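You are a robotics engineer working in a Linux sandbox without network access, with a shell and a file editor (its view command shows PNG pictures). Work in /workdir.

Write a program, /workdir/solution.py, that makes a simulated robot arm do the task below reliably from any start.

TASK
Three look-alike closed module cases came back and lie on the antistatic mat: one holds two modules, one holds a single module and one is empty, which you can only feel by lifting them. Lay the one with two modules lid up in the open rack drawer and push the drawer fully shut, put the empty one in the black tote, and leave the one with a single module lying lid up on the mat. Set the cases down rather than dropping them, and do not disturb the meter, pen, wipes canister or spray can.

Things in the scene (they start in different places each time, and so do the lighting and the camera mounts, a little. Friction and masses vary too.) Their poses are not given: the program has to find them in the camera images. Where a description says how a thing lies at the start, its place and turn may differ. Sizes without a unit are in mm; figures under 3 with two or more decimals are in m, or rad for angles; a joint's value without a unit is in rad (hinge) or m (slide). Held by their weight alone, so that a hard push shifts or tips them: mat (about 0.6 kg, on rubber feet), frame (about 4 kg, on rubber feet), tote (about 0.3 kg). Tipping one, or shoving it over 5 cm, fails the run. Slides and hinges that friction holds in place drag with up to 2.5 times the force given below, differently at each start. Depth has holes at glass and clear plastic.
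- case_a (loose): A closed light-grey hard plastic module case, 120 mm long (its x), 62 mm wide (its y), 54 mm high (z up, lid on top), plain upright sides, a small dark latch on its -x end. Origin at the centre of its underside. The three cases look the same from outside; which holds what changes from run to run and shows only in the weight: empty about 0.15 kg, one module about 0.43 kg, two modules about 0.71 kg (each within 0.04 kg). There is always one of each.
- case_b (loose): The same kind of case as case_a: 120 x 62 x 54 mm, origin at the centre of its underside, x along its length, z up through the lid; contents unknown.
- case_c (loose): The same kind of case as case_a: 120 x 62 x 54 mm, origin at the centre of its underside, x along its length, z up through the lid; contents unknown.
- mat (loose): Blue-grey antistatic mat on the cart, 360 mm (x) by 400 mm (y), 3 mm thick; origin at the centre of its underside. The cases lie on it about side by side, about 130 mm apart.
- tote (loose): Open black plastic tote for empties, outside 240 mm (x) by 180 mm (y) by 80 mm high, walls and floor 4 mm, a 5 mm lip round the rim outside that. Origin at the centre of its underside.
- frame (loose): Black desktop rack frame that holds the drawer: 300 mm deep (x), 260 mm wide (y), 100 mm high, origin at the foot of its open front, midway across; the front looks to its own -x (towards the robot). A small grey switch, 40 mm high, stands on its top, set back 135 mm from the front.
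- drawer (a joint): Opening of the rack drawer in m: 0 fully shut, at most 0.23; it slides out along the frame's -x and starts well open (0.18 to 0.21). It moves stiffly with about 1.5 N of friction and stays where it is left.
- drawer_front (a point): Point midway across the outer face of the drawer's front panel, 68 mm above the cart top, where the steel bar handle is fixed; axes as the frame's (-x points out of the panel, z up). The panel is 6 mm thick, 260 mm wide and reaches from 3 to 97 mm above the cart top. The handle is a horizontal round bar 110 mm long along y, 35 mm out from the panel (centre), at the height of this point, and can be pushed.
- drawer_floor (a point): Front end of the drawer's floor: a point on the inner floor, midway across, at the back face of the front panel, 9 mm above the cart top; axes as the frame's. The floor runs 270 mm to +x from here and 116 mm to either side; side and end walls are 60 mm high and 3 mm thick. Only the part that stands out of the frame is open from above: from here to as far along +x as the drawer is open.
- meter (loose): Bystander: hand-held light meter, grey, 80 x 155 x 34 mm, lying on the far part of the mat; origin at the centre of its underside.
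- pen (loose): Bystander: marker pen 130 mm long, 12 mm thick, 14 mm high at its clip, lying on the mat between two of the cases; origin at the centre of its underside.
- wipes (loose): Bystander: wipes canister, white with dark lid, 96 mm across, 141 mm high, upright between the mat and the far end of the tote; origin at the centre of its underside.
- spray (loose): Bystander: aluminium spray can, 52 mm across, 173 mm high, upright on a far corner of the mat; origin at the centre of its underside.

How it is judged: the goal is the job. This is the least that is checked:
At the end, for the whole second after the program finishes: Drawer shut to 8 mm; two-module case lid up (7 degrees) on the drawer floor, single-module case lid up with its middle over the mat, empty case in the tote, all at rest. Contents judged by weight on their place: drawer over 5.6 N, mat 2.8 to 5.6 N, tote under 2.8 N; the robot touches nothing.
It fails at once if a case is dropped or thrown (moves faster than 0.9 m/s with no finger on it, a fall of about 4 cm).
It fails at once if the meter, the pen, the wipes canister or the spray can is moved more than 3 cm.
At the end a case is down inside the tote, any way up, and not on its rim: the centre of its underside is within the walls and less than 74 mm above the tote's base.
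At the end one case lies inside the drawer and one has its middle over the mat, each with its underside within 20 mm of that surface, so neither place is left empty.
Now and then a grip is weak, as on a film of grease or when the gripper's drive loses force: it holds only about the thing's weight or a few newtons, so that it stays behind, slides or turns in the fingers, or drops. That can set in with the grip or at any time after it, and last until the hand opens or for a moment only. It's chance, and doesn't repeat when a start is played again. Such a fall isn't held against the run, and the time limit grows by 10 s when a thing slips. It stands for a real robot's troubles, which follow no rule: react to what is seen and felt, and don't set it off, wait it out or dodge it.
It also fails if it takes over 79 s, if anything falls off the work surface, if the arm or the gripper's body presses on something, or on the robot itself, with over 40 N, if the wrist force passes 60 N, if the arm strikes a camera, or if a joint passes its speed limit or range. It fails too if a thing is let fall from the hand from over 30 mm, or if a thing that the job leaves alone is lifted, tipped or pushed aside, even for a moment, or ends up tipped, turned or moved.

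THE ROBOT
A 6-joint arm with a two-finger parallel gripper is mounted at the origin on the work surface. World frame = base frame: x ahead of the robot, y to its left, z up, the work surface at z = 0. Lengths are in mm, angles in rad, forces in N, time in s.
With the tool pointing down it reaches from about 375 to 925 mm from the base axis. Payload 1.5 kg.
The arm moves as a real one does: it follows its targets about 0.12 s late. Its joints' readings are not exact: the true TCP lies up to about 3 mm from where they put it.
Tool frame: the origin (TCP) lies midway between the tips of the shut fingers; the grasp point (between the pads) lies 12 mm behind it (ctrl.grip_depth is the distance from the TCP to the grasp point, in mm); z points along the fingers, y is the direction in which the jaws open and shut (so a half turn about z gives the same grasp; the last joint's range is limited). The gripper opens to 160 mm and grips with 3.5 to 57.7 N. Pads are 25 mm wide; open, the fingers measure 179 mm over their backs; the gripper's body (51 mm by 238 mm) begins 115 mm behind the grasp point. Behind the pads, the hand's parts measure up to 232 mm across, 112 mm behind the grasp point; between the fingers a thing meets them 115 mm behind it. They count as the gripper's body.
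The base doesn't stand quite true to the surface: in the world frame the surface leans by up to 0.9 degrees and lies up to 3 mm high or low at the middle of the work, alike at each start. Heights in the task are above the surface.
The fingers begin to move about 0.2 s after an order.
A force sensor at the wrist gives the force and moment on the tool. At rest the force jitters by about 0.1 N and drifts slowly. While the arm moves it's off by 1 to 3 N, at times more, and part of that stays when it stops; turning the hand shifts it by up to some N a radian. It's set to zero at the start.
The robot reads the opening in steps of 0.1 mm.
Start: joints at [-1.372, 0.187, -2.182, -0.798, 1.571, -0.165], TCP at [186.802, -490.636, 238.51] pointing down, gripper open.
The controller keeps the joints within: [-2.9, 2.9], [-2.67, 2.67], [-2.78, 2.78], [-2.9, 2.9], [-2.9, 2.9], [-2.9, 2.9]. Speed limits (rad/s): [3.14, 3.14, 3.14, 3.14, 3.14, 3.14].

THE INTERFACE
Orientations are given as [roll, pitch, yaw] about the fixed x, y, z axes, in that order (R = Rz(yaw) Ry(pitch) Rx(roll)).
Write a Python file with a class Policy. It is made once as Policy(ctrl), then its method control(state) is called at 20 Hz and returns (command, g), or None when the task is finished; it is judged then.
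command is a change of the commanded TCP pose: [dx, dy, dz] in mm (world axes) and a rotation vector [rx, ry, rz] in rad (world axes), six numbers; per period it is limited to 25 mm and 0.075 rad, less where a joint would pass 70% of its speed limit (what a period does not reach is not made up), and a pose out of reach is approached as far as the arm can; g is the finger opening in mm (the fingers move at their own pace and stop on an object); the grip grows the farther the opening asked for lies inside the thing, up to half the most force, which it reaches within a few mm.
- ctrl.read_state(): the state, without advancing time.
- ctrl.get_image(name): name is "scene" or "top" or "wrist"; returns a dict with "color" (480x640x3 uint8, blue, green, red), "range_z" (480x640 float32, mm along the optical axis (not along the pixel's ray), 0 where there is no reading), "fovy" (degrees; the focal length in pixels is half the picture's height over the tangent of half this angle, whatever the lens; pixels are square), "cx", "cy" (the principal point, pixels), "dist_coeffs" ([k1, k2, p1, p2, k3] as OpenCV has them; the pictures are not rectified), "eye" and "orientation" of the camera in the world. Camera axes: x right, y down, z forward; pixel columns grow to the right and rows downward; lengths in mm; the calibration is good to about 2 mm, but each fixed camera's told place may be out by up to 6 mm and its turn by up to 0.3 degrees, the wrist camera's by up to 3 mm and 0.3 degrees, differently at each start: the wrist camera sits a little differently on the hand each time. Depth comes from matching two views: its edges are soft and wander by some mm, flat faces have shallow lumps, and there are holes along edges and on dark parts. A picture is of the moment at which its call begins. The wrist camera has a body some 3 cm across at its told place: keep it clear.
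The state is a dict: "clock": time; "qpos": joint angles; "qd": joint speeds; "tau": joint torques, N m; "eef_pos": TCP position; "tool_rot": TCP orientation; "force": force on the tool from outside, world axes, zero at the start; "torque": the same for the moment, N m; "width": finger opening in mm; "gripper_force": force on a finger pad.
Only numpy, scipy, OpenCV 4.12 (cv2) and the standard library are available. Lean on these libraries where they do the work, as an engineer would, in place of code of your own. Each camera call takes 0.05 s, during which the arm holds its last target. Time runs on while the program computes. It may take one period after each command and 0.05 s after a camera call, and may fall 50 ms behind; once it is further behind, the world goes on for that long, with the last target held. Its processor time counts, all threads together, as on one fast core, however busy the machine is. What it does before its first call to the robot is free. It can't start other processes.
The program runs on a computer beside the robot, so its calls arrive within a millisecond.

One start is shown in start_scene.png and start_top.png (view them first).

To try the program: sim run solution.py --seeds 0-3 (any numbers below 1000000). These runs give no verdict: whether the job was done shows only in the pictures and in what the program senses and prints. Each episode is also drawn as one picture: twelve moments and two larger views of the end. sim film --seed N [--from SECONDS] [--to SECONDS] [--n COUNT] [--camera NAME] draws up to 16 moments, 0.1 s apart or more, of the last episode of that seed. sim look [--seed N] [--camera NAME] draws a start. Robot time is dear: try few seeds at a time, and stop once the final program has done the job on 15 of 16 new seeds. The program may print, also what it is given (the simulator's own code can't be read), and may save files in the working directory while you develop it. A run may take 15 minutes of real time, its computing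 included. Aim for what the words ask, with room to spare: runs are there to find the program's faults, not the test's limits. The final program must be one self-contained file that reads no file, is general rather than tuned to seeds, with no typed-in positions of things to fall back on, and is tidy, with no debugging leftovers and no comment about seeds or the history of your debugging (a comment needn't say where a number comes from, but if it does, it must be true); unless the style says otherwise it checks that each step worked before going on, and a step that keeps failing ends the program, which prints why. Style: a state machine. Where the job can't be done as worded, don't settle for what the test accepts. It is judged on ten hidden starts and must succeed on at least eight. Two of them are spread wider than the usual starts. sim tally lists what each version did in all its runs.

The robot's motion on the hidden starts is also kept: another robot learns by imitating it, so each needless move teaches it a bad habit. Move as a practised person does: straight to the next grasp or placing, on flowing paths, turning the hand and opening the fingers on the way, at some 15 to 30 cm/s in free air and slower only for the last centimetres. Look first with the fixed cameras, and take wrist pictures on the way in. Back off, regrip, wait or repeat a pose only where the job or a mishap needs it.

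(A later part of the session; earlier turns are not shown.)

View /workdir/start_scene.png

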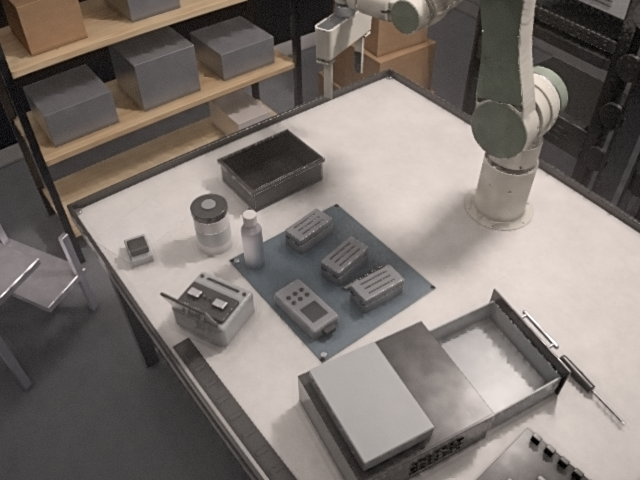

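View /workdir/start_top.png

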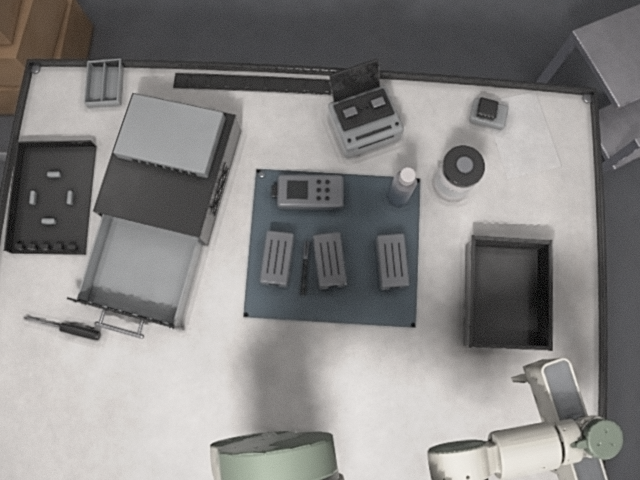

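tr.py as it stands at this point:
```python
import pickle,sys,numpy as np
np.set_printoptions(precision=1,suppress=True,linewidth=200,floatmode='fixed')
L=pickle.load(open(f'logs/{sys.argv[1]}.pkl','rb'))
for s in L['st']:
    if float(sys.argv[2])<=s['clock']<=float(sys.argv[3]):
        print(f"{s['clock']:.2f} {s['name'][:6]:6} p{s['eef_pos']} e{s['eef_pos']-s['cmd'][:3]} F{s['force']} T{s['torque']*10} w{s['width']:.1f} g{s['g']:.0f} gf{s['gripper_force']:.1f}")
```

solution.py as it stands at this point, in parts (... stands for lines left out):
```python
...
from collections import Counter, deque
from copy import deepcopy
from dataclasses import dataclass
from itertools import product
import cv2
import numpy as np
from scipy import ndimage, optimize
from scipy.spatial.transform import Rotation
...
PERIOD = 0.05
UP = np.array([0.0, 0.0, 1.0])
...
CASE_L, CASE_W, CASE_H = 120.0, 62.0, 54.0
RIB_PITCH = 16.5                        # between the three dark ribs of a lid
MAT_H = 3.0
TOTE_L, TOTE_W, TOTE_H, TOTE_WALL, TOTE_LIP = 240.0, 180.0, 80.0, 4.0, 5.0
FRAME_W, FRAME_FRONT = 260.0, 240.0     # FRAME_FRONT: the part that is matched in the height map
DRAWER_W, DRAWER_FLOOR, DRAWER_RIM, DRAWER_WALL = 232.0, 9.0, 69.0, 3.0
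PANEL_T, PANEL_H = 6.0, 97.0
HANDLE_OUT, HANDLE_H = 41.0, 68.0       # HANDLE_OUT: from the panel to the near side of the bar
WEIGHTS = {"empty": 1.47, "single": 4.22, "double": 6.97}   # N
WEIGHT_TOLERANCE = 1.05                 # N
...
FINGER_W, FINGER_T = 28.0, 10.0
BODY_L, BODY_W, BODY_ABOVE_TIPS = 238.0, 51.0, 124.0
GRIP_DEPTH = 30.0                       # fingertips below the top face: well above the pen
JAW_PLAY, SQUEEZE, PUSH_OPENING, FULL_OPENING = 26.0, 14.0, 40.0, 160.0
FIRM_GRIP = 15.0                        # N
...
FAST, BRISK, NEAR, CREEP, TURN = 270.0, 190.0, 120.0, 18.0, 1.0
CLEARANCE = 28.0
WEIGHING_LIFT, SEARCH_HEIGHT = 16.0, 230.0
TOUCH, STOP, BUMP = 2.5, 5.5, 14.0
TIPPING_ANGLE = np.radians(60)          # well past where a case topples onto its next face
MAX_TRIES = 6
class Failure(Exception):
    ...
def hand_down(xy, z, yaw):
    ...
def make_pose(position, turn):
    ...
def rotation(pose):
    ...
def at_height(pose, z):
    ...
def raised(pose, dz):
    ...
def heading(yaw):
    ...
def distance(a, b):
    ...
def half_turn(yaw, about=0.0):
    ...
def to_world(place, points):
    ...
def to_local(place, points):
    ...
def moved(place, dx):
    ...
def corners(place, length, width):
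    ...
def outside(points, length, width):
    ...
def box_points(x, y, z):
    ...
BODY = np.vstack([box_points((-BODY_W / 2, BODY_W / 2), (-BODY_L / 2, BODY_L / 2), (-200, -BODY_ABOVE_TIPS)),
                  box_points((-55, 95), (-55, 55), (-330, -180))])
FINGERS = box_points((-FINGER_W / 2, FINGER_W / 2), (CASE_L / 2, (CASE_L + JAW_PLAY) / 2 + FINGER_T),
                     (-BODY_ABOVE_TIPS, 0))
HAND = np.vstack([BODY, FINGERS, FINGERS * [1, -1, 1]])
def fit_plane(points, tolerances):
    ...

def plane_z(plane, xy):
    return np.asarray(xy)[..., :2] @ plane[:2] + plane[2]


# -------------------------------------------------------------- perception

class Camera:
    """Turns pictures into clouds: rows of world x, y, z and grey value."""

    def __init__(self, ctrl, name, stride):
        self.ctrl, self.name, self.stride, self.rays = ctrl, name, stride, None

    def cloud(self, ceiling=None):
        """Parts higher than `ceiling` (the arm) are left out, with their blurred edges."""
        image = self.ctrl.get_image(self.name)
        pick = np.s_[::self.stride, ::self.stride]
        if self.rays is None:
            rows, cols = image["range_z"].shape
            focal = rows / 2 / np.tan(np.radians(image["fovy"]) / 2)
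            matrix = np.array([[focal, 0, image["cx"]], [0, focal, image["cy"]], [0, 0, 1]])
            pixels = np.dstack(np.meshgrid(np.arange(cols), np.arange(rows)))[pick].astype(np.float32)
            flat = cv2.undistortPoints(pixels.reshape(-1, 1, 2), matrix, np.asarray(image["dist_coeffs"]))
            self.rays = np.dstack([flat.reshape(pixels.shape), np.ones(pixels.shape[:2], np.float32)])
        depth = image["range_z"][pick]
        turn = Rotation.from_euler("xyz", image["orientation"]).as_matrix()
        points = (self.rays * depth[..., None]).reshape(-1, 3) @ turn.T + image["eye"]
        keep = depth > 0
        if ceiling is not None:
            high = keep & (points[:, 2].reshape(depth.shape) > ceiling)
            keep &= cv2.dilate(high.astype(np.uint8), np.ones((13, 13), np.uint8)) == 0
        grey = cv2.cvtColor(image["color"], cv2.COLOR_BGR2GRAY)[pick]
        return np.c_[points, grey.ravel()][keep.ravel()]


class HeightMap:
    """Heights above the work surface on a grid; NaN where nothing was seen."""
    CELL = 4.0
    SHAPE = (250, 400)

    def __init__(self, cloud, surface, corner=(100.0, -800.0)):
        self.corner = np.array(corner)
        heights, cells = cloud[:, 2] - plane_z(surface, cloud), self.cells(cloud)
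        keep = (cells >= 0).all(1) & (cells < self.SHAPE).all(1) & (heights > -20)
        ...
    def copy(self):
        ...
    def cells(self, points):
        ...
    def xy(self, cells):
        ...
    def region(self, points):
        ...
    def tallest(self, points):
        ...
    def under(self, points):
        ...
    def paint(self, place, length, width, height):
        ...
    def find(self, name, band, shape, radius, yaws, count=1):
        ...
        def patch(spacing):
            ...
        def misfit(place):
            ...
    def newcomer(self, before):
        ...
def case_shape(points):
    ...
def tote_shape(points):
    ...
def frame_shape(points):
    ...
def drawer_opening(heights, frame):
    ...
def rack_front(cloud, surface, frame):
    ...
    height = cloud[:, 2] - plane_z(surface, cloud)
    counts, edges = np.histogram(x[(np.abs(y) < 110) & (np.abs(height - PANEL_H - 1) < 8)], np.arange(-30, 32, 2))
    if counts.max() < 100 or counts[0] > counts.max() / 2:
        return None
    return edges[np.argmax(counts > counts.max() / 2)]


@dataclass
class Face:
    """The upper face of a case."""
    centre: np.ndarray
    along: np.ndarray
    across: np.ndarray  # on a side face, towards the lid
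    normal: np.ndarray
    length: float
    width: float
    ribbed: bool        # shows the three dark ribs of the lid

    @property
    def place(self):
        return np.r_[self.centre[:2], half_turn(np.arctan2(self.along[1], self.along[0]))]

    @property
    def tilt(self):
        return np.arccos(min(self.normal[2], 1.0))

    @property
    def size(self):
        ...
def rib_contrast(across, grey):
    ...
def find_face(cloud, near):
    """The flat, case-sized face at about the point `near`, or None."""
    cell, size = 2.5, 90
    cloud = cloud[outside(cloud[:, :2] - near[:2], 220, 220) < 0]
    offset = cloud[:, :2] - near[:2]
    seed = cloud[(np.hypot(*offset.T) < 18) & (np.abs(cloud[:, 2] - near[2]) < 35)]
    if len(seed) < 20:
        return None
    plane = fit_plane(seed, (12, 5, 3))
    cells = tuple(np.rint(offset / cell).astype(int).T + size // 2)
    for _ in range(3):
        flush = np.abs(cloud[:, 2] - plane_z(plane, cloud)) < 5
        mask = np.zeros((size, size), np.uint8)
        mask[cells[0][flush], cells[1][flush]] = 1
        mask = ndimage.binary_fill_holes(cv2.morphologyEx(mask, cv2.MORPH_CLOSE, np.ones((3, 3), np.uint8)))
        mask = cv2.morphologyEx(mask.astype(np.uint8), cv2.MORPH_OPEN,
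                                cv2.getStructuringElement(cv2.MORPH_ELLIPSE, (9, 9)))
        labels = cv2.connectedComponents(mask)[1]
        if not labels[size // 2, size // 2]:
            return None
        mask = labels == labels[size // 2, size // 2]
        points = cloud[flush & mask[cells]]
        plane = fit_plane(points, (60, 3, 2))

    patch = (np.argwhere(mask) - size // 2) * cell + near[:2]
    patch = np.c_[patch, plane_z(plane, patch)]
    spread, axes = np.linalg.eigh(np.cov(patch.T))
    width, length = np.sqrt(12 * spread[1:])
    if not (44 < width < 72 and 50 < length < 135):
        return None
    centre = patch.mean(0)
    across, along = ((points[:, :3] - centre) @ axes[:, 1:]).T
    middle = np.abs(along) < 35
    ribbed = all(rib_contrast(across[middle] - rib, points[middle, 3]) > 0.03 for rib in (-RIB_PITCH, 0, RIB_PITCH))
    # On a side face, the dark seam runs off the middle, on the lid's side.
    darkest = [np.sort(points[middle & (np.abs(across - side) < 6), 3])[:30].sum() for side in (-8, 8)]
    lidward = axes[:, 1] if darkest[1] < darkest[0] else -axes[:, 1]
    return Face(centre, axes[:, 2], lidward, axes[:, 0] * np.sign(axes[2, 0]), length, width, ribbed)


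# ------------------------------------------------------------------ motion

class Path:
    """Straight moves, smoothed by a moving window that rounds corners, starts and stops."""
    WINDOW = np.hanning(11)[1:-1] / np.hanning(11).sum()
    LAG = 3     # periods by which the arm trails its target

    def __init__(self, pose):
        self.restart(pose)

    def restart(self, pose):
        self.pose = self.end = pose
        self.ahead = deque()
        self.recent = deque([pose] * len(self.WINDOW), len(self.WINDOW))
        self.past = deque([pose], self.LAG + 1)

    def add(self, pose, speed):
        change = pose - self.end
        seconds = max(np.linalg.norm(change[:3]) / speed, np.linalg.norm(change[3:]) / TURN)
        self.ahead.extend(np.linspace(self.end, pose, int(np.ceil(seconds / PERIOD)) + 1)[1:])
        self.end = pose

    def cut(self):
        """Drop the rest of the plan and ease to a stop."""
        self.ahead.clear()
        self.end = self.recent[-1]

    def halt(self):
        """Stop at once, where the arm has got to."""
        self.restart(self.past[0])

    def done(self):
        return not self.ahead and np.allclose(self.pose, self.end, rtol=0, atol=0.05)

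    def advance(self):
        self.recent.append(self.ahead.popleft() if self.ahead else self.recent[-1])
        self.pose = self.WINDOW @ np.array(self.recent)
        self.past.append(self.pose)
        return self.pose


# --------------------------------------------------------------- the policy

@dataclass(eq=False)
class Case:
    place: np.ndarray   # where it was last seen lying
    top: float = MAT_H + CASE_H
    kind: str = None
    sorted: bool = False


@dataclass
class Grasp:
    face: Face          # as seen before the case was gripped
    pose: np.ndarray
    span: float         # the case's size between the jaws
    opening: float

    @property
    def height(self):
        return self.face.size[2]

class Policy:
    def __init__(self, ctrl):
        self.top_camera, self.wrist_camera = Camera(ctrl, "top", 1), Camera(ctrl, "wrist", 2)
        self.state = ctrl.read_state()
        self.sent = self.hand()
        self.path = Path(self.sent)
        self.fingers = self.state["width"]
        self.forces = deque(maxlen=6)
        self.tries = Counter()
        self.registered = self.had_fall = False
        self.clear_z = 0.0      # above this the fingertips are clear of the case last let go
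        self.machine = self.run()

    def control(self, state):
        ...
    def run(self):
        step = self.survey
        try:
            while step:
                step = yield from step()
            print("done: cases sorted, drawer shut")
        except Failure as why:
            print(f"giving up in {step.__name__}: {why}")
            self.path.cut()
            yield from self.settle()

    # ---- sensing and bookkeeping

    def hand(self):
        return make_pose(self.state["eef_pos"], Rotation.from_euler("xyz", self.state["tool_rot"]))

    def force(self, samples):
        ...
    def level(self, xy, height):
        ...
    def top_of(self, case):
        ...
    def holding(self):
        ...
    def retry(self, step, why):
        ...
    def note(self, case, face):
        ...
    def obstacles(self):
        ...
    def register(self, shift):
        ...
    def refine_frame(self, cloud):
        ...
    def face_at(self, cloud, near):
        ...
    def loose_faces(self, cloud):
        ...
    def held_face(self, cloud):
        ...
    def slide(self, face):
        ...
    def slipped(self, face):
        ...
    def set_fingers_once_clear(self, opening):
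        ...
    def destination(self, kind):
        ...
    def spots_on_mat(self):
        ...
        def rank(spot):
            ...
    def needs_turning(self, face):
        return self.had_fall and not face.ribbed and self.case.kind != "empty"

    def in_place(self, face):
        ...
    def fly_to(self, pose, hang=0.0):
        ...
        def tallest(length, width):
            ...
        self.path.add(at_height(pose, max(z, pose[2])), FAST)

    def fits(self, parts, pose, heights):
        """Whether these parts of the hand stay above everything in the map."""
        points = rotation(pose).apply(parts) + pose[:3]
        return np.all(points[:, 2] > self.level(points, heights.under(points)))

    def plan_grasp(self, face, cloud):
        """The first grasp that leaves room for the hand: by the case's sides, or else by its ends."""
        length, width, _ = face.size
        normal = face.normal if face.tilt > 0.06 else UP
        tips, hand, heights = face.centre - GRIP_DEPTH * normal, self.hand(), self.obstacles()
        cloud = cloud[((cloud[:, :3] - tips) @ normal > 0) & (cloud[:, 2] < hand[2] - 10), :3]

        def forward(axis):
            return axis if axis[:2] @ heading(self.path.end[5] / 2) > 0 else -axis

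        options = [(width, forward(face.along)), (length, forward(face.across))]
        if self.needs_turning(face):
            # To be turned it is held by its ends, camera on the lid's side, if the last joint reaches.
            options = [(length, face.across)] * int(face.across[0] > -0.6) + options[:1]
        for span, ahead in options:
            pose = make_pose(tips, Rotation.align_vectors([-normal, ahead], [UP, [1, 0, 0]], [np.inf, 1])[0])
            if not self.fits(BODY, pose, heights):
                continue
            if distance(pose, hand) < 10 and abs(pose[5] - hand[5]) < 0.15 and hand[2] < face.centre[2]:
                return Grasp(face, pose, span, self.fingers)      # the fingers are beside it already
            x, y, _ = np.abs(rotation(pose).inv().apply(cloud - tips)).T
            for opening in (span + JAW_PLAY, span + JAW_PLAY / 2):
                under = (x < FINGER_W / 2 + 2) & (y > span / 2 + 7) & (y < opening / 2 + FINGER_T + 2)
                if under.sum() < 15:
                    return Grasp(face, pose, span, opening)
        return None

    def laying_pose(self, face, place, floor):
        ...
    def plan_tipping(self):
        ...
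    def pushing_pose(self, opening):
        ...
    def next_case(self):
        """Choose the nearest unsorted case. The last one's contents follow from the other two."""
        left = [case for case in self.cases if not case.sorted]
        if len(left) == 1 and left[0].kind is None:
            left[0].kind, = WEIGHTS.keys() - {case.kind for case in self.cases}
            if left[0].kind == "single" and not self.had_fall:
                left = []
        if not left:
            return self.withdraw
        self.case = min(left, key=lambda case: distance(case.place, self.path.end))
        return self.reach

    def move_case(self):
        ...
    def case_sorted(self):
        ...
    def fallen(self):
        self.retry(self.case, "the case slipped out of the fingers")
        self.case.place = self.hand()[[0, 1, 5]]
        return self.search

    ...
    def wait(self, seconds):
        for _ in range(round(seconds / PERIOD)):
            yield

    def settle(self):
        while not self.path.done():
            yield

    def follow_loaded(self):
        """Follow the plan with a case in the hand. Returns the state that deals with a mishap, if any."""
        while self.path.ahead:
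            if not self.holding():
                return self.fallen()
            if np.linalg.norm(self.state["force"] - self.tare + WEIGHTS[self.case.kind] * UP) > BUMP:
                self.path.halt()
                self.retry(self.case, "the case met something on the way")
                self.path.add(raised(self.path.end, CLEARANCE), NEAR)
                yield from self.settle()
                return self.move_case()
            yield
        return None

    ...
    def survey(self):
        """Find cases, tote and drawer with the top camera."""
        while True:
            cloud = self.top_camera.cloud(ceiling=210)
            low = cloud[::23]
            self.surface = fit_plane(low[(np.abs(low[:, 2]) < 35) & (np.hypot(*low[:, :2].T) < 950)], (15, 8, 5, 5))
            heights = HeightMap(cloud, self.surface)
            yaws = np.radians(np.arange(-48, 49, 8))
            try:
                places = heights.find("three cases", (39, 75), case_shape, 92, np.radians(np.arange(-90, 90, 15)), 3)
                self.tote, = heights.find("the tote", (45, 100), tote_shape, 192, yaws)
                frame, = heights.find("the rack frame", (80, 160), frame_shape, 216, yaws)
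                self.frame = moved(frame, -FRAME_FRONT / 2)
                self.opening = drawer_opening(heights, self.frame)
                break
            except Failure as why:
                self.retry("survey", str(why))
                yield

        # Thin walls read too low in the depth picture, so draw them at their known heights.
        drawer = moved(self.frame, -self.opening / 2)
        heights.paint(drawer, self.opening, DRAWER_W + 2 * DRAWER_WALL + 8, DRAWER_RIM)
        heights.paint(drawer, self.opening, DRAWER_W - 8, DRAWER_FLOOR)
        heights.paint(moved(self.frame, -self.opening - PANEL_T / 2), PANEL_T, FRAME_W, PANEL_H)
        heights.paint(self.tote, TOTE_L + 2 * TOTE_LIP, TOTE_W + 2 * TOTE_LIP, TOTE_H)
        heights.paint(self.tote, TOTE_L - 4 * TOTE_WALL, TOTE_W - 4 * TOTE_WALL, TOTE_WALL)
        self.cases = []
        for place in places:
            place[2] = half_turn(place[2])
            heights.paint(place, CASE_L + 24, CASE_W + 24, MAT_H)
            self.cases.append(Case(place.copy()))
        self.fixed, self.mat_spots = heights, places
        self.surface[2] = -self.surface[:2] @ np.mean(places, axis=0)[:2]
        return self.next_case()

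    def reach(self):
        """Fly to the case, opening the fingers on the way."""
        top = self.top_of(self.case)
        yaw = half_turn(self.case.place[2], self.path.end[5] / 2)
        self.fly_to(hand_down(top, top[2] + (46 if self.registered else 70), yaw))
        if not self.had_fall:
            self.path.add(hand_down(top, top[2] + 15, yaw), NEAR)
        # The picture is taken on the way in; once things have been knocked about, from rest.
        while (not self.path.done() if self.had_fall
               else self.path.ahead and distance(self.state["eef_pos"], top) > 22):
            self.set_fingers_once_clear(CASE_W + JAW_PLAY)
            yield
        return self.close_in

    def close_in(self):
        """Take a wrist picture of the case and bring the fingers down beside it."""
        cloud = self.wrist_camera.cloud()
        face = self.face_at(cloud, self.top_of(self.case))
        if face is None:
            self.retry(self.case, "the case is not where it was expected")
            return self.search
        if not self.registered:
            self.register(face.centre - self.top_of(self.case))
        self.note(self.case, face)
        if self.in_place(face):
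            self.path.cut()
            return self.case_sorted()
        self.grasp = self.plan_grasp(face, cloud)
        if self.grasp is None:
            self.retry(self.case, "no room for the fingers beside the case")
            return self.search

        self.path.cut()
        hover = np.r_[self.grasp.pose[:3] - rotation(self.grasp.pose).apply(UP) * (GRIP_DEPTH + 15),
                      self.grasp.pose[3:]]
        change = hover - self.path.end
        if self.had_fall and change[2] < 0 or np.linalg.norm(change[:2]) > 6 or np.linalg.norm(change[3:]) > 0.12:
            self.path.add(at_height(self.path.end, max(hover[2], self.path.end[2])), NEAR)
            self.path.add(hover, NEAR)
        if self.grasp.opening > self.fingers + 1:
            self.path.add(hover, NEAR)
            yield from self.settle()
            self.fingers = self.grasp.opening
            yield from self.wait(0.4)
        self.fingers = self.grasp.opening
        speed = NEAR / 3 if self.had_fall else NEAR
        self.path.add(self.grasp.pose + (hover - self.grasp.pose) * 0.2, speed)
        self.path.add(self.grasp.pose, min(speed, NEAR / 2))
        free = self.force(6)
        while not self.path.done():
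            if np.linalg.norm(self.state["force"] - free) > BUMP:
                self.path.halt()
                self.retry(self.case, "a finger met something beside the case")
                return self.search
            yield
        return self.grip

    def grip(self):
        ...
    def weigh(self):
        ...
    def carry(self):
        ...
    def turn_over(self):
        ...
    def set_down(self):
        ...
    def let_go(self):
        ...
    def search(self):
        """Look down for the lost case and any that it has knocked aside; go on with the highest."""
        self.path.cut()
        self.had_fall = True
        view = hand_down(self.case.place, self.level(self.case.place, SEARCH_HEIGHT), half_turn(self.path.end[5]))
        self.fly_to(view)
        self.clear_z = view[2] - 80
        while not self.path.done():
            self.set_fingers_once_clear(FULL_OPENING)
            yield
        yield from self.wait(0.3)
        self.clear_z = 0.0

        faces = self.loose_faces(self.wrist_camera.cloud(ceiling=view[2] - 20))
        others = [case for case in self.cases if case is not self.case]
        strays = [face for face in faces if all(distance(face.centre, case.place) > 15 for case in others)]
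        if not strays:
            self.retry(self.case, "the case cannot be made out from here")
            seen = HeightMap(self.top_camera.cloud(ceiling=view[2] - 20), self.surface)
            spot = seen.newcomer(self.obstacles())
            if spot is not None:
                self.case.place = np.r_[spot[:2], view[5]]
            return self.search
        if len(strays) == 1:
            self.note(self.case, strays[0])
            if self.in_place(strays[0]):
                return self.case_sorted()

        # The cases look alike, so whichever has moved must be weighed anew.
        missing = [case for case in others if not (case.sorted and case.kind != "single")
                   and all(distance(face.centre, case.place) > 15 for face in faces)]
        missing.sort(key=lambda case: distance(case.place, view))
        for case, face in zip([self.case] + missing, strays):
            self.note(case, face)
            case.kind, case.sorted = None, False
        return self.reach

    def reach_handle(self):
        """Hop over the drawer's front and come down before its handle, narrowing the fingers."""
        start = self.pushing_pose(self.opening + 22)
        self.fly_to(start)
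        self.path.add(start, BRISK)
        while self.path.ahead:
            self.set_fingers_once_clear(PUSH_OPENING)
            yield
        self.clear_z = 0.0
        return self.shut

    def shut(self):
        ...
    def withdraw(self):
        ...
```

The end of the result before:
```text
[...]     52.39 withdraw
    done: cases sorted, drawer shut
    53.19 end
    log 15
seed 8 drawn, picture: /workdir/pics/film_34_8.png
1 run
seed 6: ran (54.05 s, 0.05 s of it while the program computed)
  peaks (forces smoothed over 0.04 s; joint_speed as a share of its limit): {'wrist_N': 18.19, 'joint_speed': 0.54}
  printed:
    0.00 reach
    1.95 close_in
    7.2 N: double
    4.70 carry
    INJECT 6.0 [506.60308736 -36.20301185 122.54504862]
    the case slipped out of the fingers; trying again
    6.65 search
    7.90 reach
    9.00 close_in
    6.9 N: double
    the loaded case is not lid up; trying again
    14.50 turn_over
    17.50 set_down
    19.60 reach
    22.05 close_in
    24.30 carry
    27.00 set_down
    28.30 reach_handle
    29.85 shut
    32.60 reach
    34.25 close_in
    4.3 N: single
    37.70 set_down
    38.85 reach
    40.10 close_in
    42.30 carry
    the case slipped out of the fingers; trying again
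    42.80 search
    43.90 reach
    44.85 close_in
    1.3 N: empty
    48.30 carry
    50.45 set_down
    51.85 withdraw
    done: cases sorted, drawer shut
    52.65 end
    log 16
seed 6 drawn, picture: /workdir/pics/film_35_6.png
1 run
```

```bash
cd /workdir; python3 tr.py 15 25.0 26.1; echo; python3 tr.py 16 42.0 43.1; sim film --seed 6 --from 13 --to 24 --n 16 --camera scene;  ls -t pics | head -1
```

View /workdir/pics/film_35_6.png

```text
25.04 grip   p[ 476.3 -178.2   26.2] e[ 0.2 -1.6  1.3] F[ 1.5  0.5 -0.1] T[ 0.2  0.2 -0.2] w75.0 g48 gf0.0
25.09 grip   p[ 476.4 -178.2   26.3] e[ 0.3 -1.7  1.4] F[ 1.5  0.4 -0.0] T[ 0.1  0.1 -0.3] w75.0 g48 gf0.0
25.14 grip   p[ 476.5 -178.3   26.4] e[ 0.4 -1.7  1.4] F[ 1.4  0.3 -0.0] T[-0.1  0.0 -0.1] w75.0 g48 gf0.0
25.19 grip   p[ 476.5 -178.3   26.4] e[ 0.4 -1.7  1.4] F[1.3 0.3 0.1] T[ 0.0  0.1 -0.2] w70.6 g48 gf0.0
25.24 grip   p[ 476.4 -178.3   26.4] e[ 0.4 -1.7  1.4] F[-0.7 -1.5  1.1] T[ 2.4  2.4 -0.0] w62.5 g48 gf1.7
25.29 carry  p[ 476.5 -178.1   26.4] e[ 0.4 -1.6  1.2] F[1.2 0.3 0.3] T[ 1.4  0.3 -0.2] w61.9 g48 gf28.8
25.34 carry  p[ 476.5 -178.2   26.4] e[ 0.4 -1.6  0.1] F[1.2 0.6 0.3] T[ 1.5  0.3 -0.1] w61.9 g48 gf28.8
25.39 carry  p[ 476.5 -178.1   26.4] e[ 0.4 -1.6 -2.5] F[1.3 0.3 0.2] T[ 1.6  0.3 -0.1] w61.9 g48 gf28.8
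25.44 carry  p[ 476.5 -178.0   26.4] e[ 0.4 -1.5 -7.3] F[ 1.9  0.6 -0.4] T[ 2.0 -0.5  1.1] w61.9 g48 gf28.8
25.49 carry  p[ 476.1 -177.9   26.8] e[  0.0  -1.3 -14.1] F[ 2.5  0.5 -3.9] T[ 0.5 -2.1 -0.1] w61.9 g48 gf28.8
25.54 carry  p[ 475.2 -177.9   28.5] e[ -0.8  -1.3 -21.7] F[ 1.5 -0.7 -4.9] T[-0.6 -0.4  0.0] w61.9 g48 gf28.9
25.59 carry  p[ 474.6 -177.8   32.5] e[ -1.4  -1.3 -28.7] F[ 1.2 -0.8 -5.4] T[-1.4  0.2  0.1] w61.9 g48 gf28.9
25.64 carry  p[ 474.4 -177.9   39.1] e[ -1.6  -1.3 -33.8] F[ 1.5 -0.7 -4.5] T[-2.1  0.2  0.2] w61.8 g48 gf28.8
25.69 carry  p[ 474.4 -178.1   47.9] e[ -1.7  -1.8 -36.8] F[ 1.6 -1.1 -4.0] T[-3.2  0.0  0.0] w61.7 g48 gf28.8
25.74 carry  p[ 475.1 -177.7   58.7] e[ -1.0  -2.5 -36.9] F[ 0.9  1.6 -0.4] T[ 1.7 -0.5 -0.1] w55.7 g48 gf0.0
25.79 search p[ 476.0 -178.1   71.1] e[ -0.2  -5.6 -34.0] F[2.2 0.6 0.6] T[ 1.2 -1.3 -0.1] w50.7 g48 gf0.0
25.84 search p[ 476.0 -178.5   83.4] e[ -0.4  -9.8 -30.1] F[1.4 0.0 0.8] T[ 0.1  0.0 -0.2] w48.9 g48 gf0.0
25.89 search p[ 476.0 -177.7   94.9] e[ -0.6 -13.4 -26.0] F[1.0 0.0 0.5] T[-0.3  0.2 -0.2] w48.4 g48 gf0.0
25.94 search p[ 476.5 -175.8  105.4] e[ -0.3 -15.3 -22.7] F[ 1.3 -0.4  1.4] T[-0.7  0.2 -0.1] w48.1 g48 gf0.0
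25.99 search p[ 476.7 -172.5  114.5] e[ -0.1 -14.3 -21.9] F[ 1.5 -0.2  1.3] T[-0.5  0.0 -0.1] w48.0 g48 gf0.0
26.04 search p[ 476.5 -168.2  122.0] e[ -0.4 -10.2 -23.9] F[1.9 0.7 0.1] T[-0.1  0.0 -0.1] w48.0 g48 gf0.0
26.09 search p[ 475.9 -164.0  128.9] e[ -0.9  -4.4 -27.8] F[ 1.1  1.0 -0.2] T[ 0.6  0.1 -0.2] w48.0 g48 gf0.0

42.00 grip   p[498.3 -70.8  28.5] e[ 0.1 -1.6  1.4] F[-1.2 -0.1 -0.2] T[ 0.2  0.6 -0.4] w75.0 g48 gf0.0
42.05 grip   p[498.4 -70.9  28.4] e[ 0.2 -1.6  1.3] F[-1.2 -0.1 -0.2] T[ 0.2  0.4 -0.4] w75.0 g48 gf0.0
42.10 grip   p[498.5 -70.9  28.4] e[ 0.3 -1.6  1.3] F[-1.2 -0.0  0.1] T[ 0.1  0.4 -0.2] w75.0 g48 gf0.0
42.15 grip   p[498.6 -70.9  28.5] e[ 0.4 -1.7  1.4] F[-1.0  0.2  0.2] T[ 0.2  0.5 -0.3] w75.0 g48 gf0.0
42.20 grip   p[498.6 -70.9  28.5] e[ 0.4 -1.7  1.4] F[-0.9  0.1 -0.1] T[ 0.0  0.4 -0.3] w70.6 g48 gf0.0
42.25 grip   p[498.7 -70.5  28.5] e[ 0.5 -1.2  1.4] F[-0.3  2.6 -0.2] T[ 3.2 -0.5 -0.2] w62.5 g48 gf0.2
42.30 carry  p[498.7 -70.7  28.5] e[ 0.5 -1.4  1.2] F[-0.7  0.6 -0.3] T[ 1.2 -0.3 -0.4] w61.9 g48 gf28.8
42.35 carry  p[498.7 -70.7  28.5] e[ 0.5 -1.4  0.0] F[-0.8  0.5  0.2] T[ 2.2 -0.0 -0.3] w61.9 g48 gf28.8
42.40 carry  p[498.7 -70.7  28.5] e[ 0.5 -1.4 -2.8] F[-0.7  0.4 -0.2] T[ 1.3 -0.1 -0.3] w61.9 g48 gf28.8
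42.45 carry  p[498.6 -70.7  28.5] e[ 0.4 -1.4 -8.0] F[-0.5  0.6 -0.7] T[ 1.7 -0.5 -0.6] w61.9 g48 gf16.2
42.50 carry  p[498.1 -70.8  29.1] e[ -0.1  -1.6 -15.3] F[-0.9 -0.2 -1.4] T[ 0.7  0.3 -0.2] w61.9 g48 gf4.8
42.55 carry  p[497.8 -70.8  31.3] e[ -0.4  -1.6 -23.2] F[-0.5 -0.0 -2.2] T[ 0.3  0.1 -0.2] w62.0 g48 gf4.0
42.60 carry  p[497.4 -70.8  35.8] e[ -0.8  -1.5 -30.6] F[-1.0 -0.0 -1.9] T[ 0.2  0.3 -0.2] w62.0 g48 gf4.0
42.65 carry  p[497.1 -70.8  42.8] e[ -1.1  -1.5 -36.3] F[-0.8 -0.4 -2.0] T[-0.3  0.3 -0.1] w61.9 g48 gf4.0
42.70 carry  p[497.0 -71.0  52.3] e[ -1.3  -1.5 -39.6] F[-0.4 -0.7 -2.2] T[-1.5  0.5 -0.3] w61.9 g48 gf3.9
42.75 carry  p[497.4 -70.9  63.9] e[ -1.1  -0.3 -39.9] F[-0.4  0.3 -0.4] T[-0.3  0.2 -0.3] w54.0 g48 gf0.0
42.80 search p[497.7 -70.9  76.9] e[ -1.3   2.3 -37.3] F[-0.3 -0.1 -0.4] T[0.2 0.1 0.0] w50.1 g48 gf0.0
42.85 search p[497.7 -71.1  89.9] e[ -2.0   5.9 -33.2] F[-0.7  0.7 -0.4] T[ 0.6  0.5 -0.3] w48.7 g48 gf0.0
42.90 search p[498.3 -72.1 102.5] e[ -2.3   9.2 -28.5] F[-1.8  0.6  0.8] T[ 0.8  0.5 -0.0] w48.3 g48 gf0.0
42.95 search p[499.2 -74.4 114.0] e[ -2.0  10.6 -24.8] F[-0.8  0.9  0.8] T[ 0.7  0.4 -0.4] w48.1 g48 gf0.0
43.00 search p[500.0 -77.8 123.7] e[ -1.6   9.5 -23.5] F[-1.1  0.7  1.5] T[ 0.5  0.6 -0.2] w48.0 g48 gf0.0
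43.05 search p[500.5 -81.8 132.0] e[ -1.1   5.7 -25.1] F[-0.7  0.3  0.5] T[ 0.1  0.2 -0.1] w48.0 g48 gf0.0
43.10 search p[500.5 -85.4 139.5] e[ -0.6   0.5 -28.8] F[-1.2 -0.8  0.2] T[-0.5 -0.0 -0.3] w48.0 g48 gf0.0
picture: /workdir/pics/part_2_6.png
part_2_6.png
```

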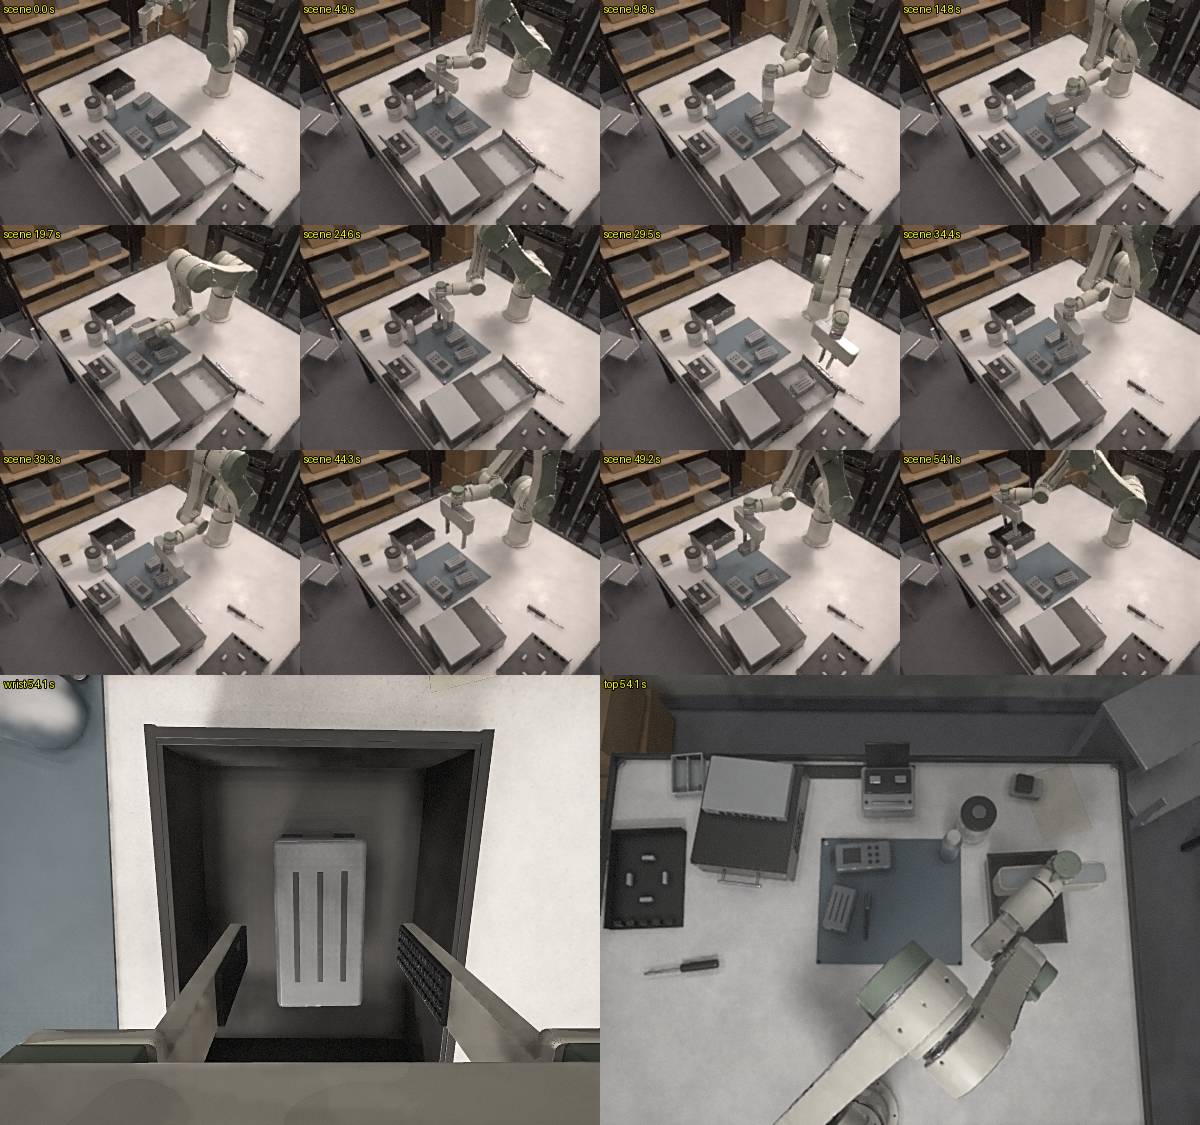

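```bash
cd /workdir; python3 - <<'E'
s=open('solution.py').read()
def rep(a,b,n=1):
    global s
    assert s.count(a)==n,(s.count(a),a)
    s=s.replace(a,b)
def between(a,b,new):
    global s
    i=s.index(a); j=s.index(b,i); s=s[:i]+new+s[j:]
between("class Camera:","    def __init__(self, ctrl, name",'''@dataclass
class View:
    """World x, y, z and grey value of each pixel, and which pixels have a depth."""
    pixels: np.ndarray
    valid: np.ndarray

    def cloud(self, ceiling=np.inf):
        """The pixels as rows. Parts higher than `ceiling` (the robot) are left out with their blurred edges."""
        high = (self.valid & (self.pixels[..., 2] > ceiling)).astype(np.uint8)
        return self.pixels[self.valid & (cv2.dilate(high, np.ones((13, 13), np.uint8)) == 0)]


class Camera:
''')
between("    def cloud(self, ceiling=None):","        image = self.ctrl","    def look(self):\n")
between("        keep = depth > 0\n","\n\nclass HeightMap",'''        grey = cv2.cvtColor(image["color"], cv2.COLOR_BGR2GRAY)[pick]
        return View(np.dstack([points.reshape(self.rays.shape), grey]), depth > 0)
''')
s=s.replace("_camera.cloud(","_camera.look().cloud(")
rep('''        cloud = self.wrist_camera.look().cloud()
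        face = self.face_at(cloud, self.top_of(self.case))
''','''        view = self.wrist_camera.look()
        face = self.face_at(view.cloud(), self.top_of(self.case))
''')
rep("self.plan_grasp(face, cloud)","self.plan_grasp(face, view)")
rep("def plan_grasp(self, face, cloud)","def plan_grasp(self, face, view)")
rep('''        cloud = cloud[((cloud[:, :3] - tips) @ normal > 0) & (cloud[:, 2] < hand[2] - 10), :3]
''','''        cloud = view.cloud(ceiling=max(hand[2] - 6, face.centre[2] + 30))[:, :3]
        cloud = cloud[((cloud - tips) @ normal > 0) & (cloud[:, 2] < hand[2] - 6)]
''')
# per-case caution
rep("    sorted: bool = False\n","    sorted: bool = False\n    disturbed: bool = False     # it has fallen or may have been knocked\n")
rep("self.registered = self.had_fall = False","self.registered = False")
rep('left[0].kind == "single" and not self.had_fall','left[0].kind == "single" and not left[0].disturbed')
rep("        self.had_fall = True\n","        self.case.disturbed = True\n")
s=s.replace("self.had_fall","self.case.disturbed")
rep('''        self.case.place = self.hand()[[0, 1, 5]]
        return self.search
''','''        self.path.cut()
        self.case.disturbed = True
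        hand = self.hand()
        if distance(hand, self.grasp.pose) < 10 and hand[2] < self.grasp.pose[2] + 2 * GRIP_DEPTH:
            return self.reach       # it stayed behind
        self.case.place = hand[[0, 1, 5]]
        return self.search
''')
between("        if not self.case.disturbed:\n            self.path.add(hand_down(top","    def close_in",'''        if self.case.disturbed:
            yield from self.come_to_rest(CASE_W + JAW_PLAY)
            return self.close_in
        self.path.add(hand_down(top, top[2] + 15, yaw), NEAR)
        while self.path.ahead and distance(self.state["eef_pos"], top) > 22:
            self.set_fingers_once_clear(CASE_W + JAW_PLAY)
            yield
        return self.close_in

''')
rep('''        """Fly to the case, opening the fingers on the way."""''','''        """Fly to the case, opening the fingers on the way. Only a disturbed case is looked at from rest."""''')
rep('''        while not self.path.done():
            self.set_fingers_once_clear(FULL_OPENING)
            yield
        yield from self.wait(0.3)
''','''        yield from self.come_to_rest(FULL_OPENING)
''')
rep('''    def follow_loaded(self):''','''    def come_to_rest(self, opening):
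        """Finish the move. If the controller has cut any of it short, go on from where the hand is."""
        while not self.path.done():
            self.set_fingers_once_clear(opening)
            yield
        yield from self.wait(0.2)
        error = self.hand() - self.sent
        if np.linalg.norm(error[:3]) > 6 or np.linalg.norm(error[3:]) > 0.03:
            self.sent = self.hand()
            self.path.restart(self.sent)

    def follow_loaded(self):''')
between("        if len(strays) == 1:","    def reach_handle",'''        missing = [case for case in others if not (case.sorted and case.kind != "single")
                   and distance(case.place, view) < 250
                   and all(distance(face.centre, case.place) > 15 for face in faces)]
        for case in missing:
            case.sorted, case.disturbed = False, True
        if len(strays) == 1:
            self.note(self.case, strays[0])
            if self.in_place(strays[0]):
                return self.case_sorted()

        # The cases look alike, so whichever has moved must be weighed anew.
        missing.sort(key=lambda case: distance(case.place, view))
        for case, face in zip([self.case] + missing, strays):
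            self.note(case, face)
            case.kind = None
        return self.reach

''')
open('solution.py','w').write(s)
E
cat > d.py <<'E'
import pickle,os,numpy as np,solution as S
np.set_printoptions(precision=1,suppress=True,linewidth=200)
for f in sorted(os.listdir('logs')):
    L=pickle.load(open(f'logs/{f}','rb'))
    class C:
        def get_image(s,n): return s.im
        def read_state(s): return L['st'][0]
    c=C(); c.im=L['im'][0][2]; p=S.Policy(c)
    try: next(p.survey())
    except StopIteration: pass
    t=[s['clock'] for s in L['st']]; r=[]
    for n,st,im in L['im'][1:-2]:
        i=int(np.argmin(abs(np.array(t)-st['clock'])))
        if n!='wrist' or L['st'][i]['name']!='close_in': continue
        c.im=im; p.state=st; v=p.wrist_camera.look(); p.path.restart(p.hand()); p.fingers=st['width']
        p.case=min(p.cases,key=lambda k:S.distance(k.place,st['eef_pos']))
        face=p.face_at(v.cloud(),p.top_of(p.case))
        g=face and p.plan_grasp(face,v)
        r.append((round(st['clock'],1),g and (g.span,round(g.opening))))
    print(f,r)
E
python3 d.py; awk 'length>120' solution.py
```

```text
0.pkl []
1.pkl []
10.pkl [(2.0, (62.0, 88)), (10.7, None), (23.7, (62.0, 88)), (29.9, None)]
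11.pkl [(1.8, (62.0, 88)), (8.7, (62.0, 88)), (19.1, (62.0, 88))]
12.pkl [(2.1, (62.0, 88)), (9.5, (62.0, 88))]
13.pkl [(2.0, (62.0, 88)), (8.7, (62.0, 88)), (8.7, (62.0, 88))]
14.pkl [(1.7, (62.0, 88)), (6.7, (62.0, 88)), (12.8, None), (21.7, (62.0, 88))]
15.pkl [(2.0, (62.0, 88)), (9.6, None), (23.1, (62.0, 88)), (27.9, (62.0, 88)), (40.9, (62.0, 88)), (46.6, (62.0, 88))]
16.pkl [(1.9, (62.0, 88)), (9.0, None), (22.1, (62.0, 88)), (34.2, (62.0, 88)), (40.1, (62.0, 88)), (44.9, (62.0, 88))]
2.pkl [(2.3, (62.0, 88))]
3.pkl [(2.1, None), (15.1, (62.0, 88))]
4.pkl [(2.1, (62.0, 88)), (14.5, (62.0, 88)), (19.2, (62.0, 88))]
5.pkl [(2.2, (62.0, 88)), (14.2, (62.0, 88)), (18.9, (62.0, 88))]
6.pkl [(1.8, (62.0, 88)), (6.6, (62.0, 88)), (15.1, (62.0, 88))]
7.pkl [(2.0, (62.0, 88)), (5.7, (62.0, 74)), (5.8, (62.0, 86)), (10.2, (62.0, 88)), (13.2, (62.0, 74)), (13.3, (62.0, 86)), (21.5, (62.0, 88))]
8.pkl [(2.1, (62.0, 88)), (14.8, (62.0, 88))]
9.pkl [(2.0, (62.0, 88)), (14.6, (62.0, 88)), (19.2, (62.0, 88))]
```

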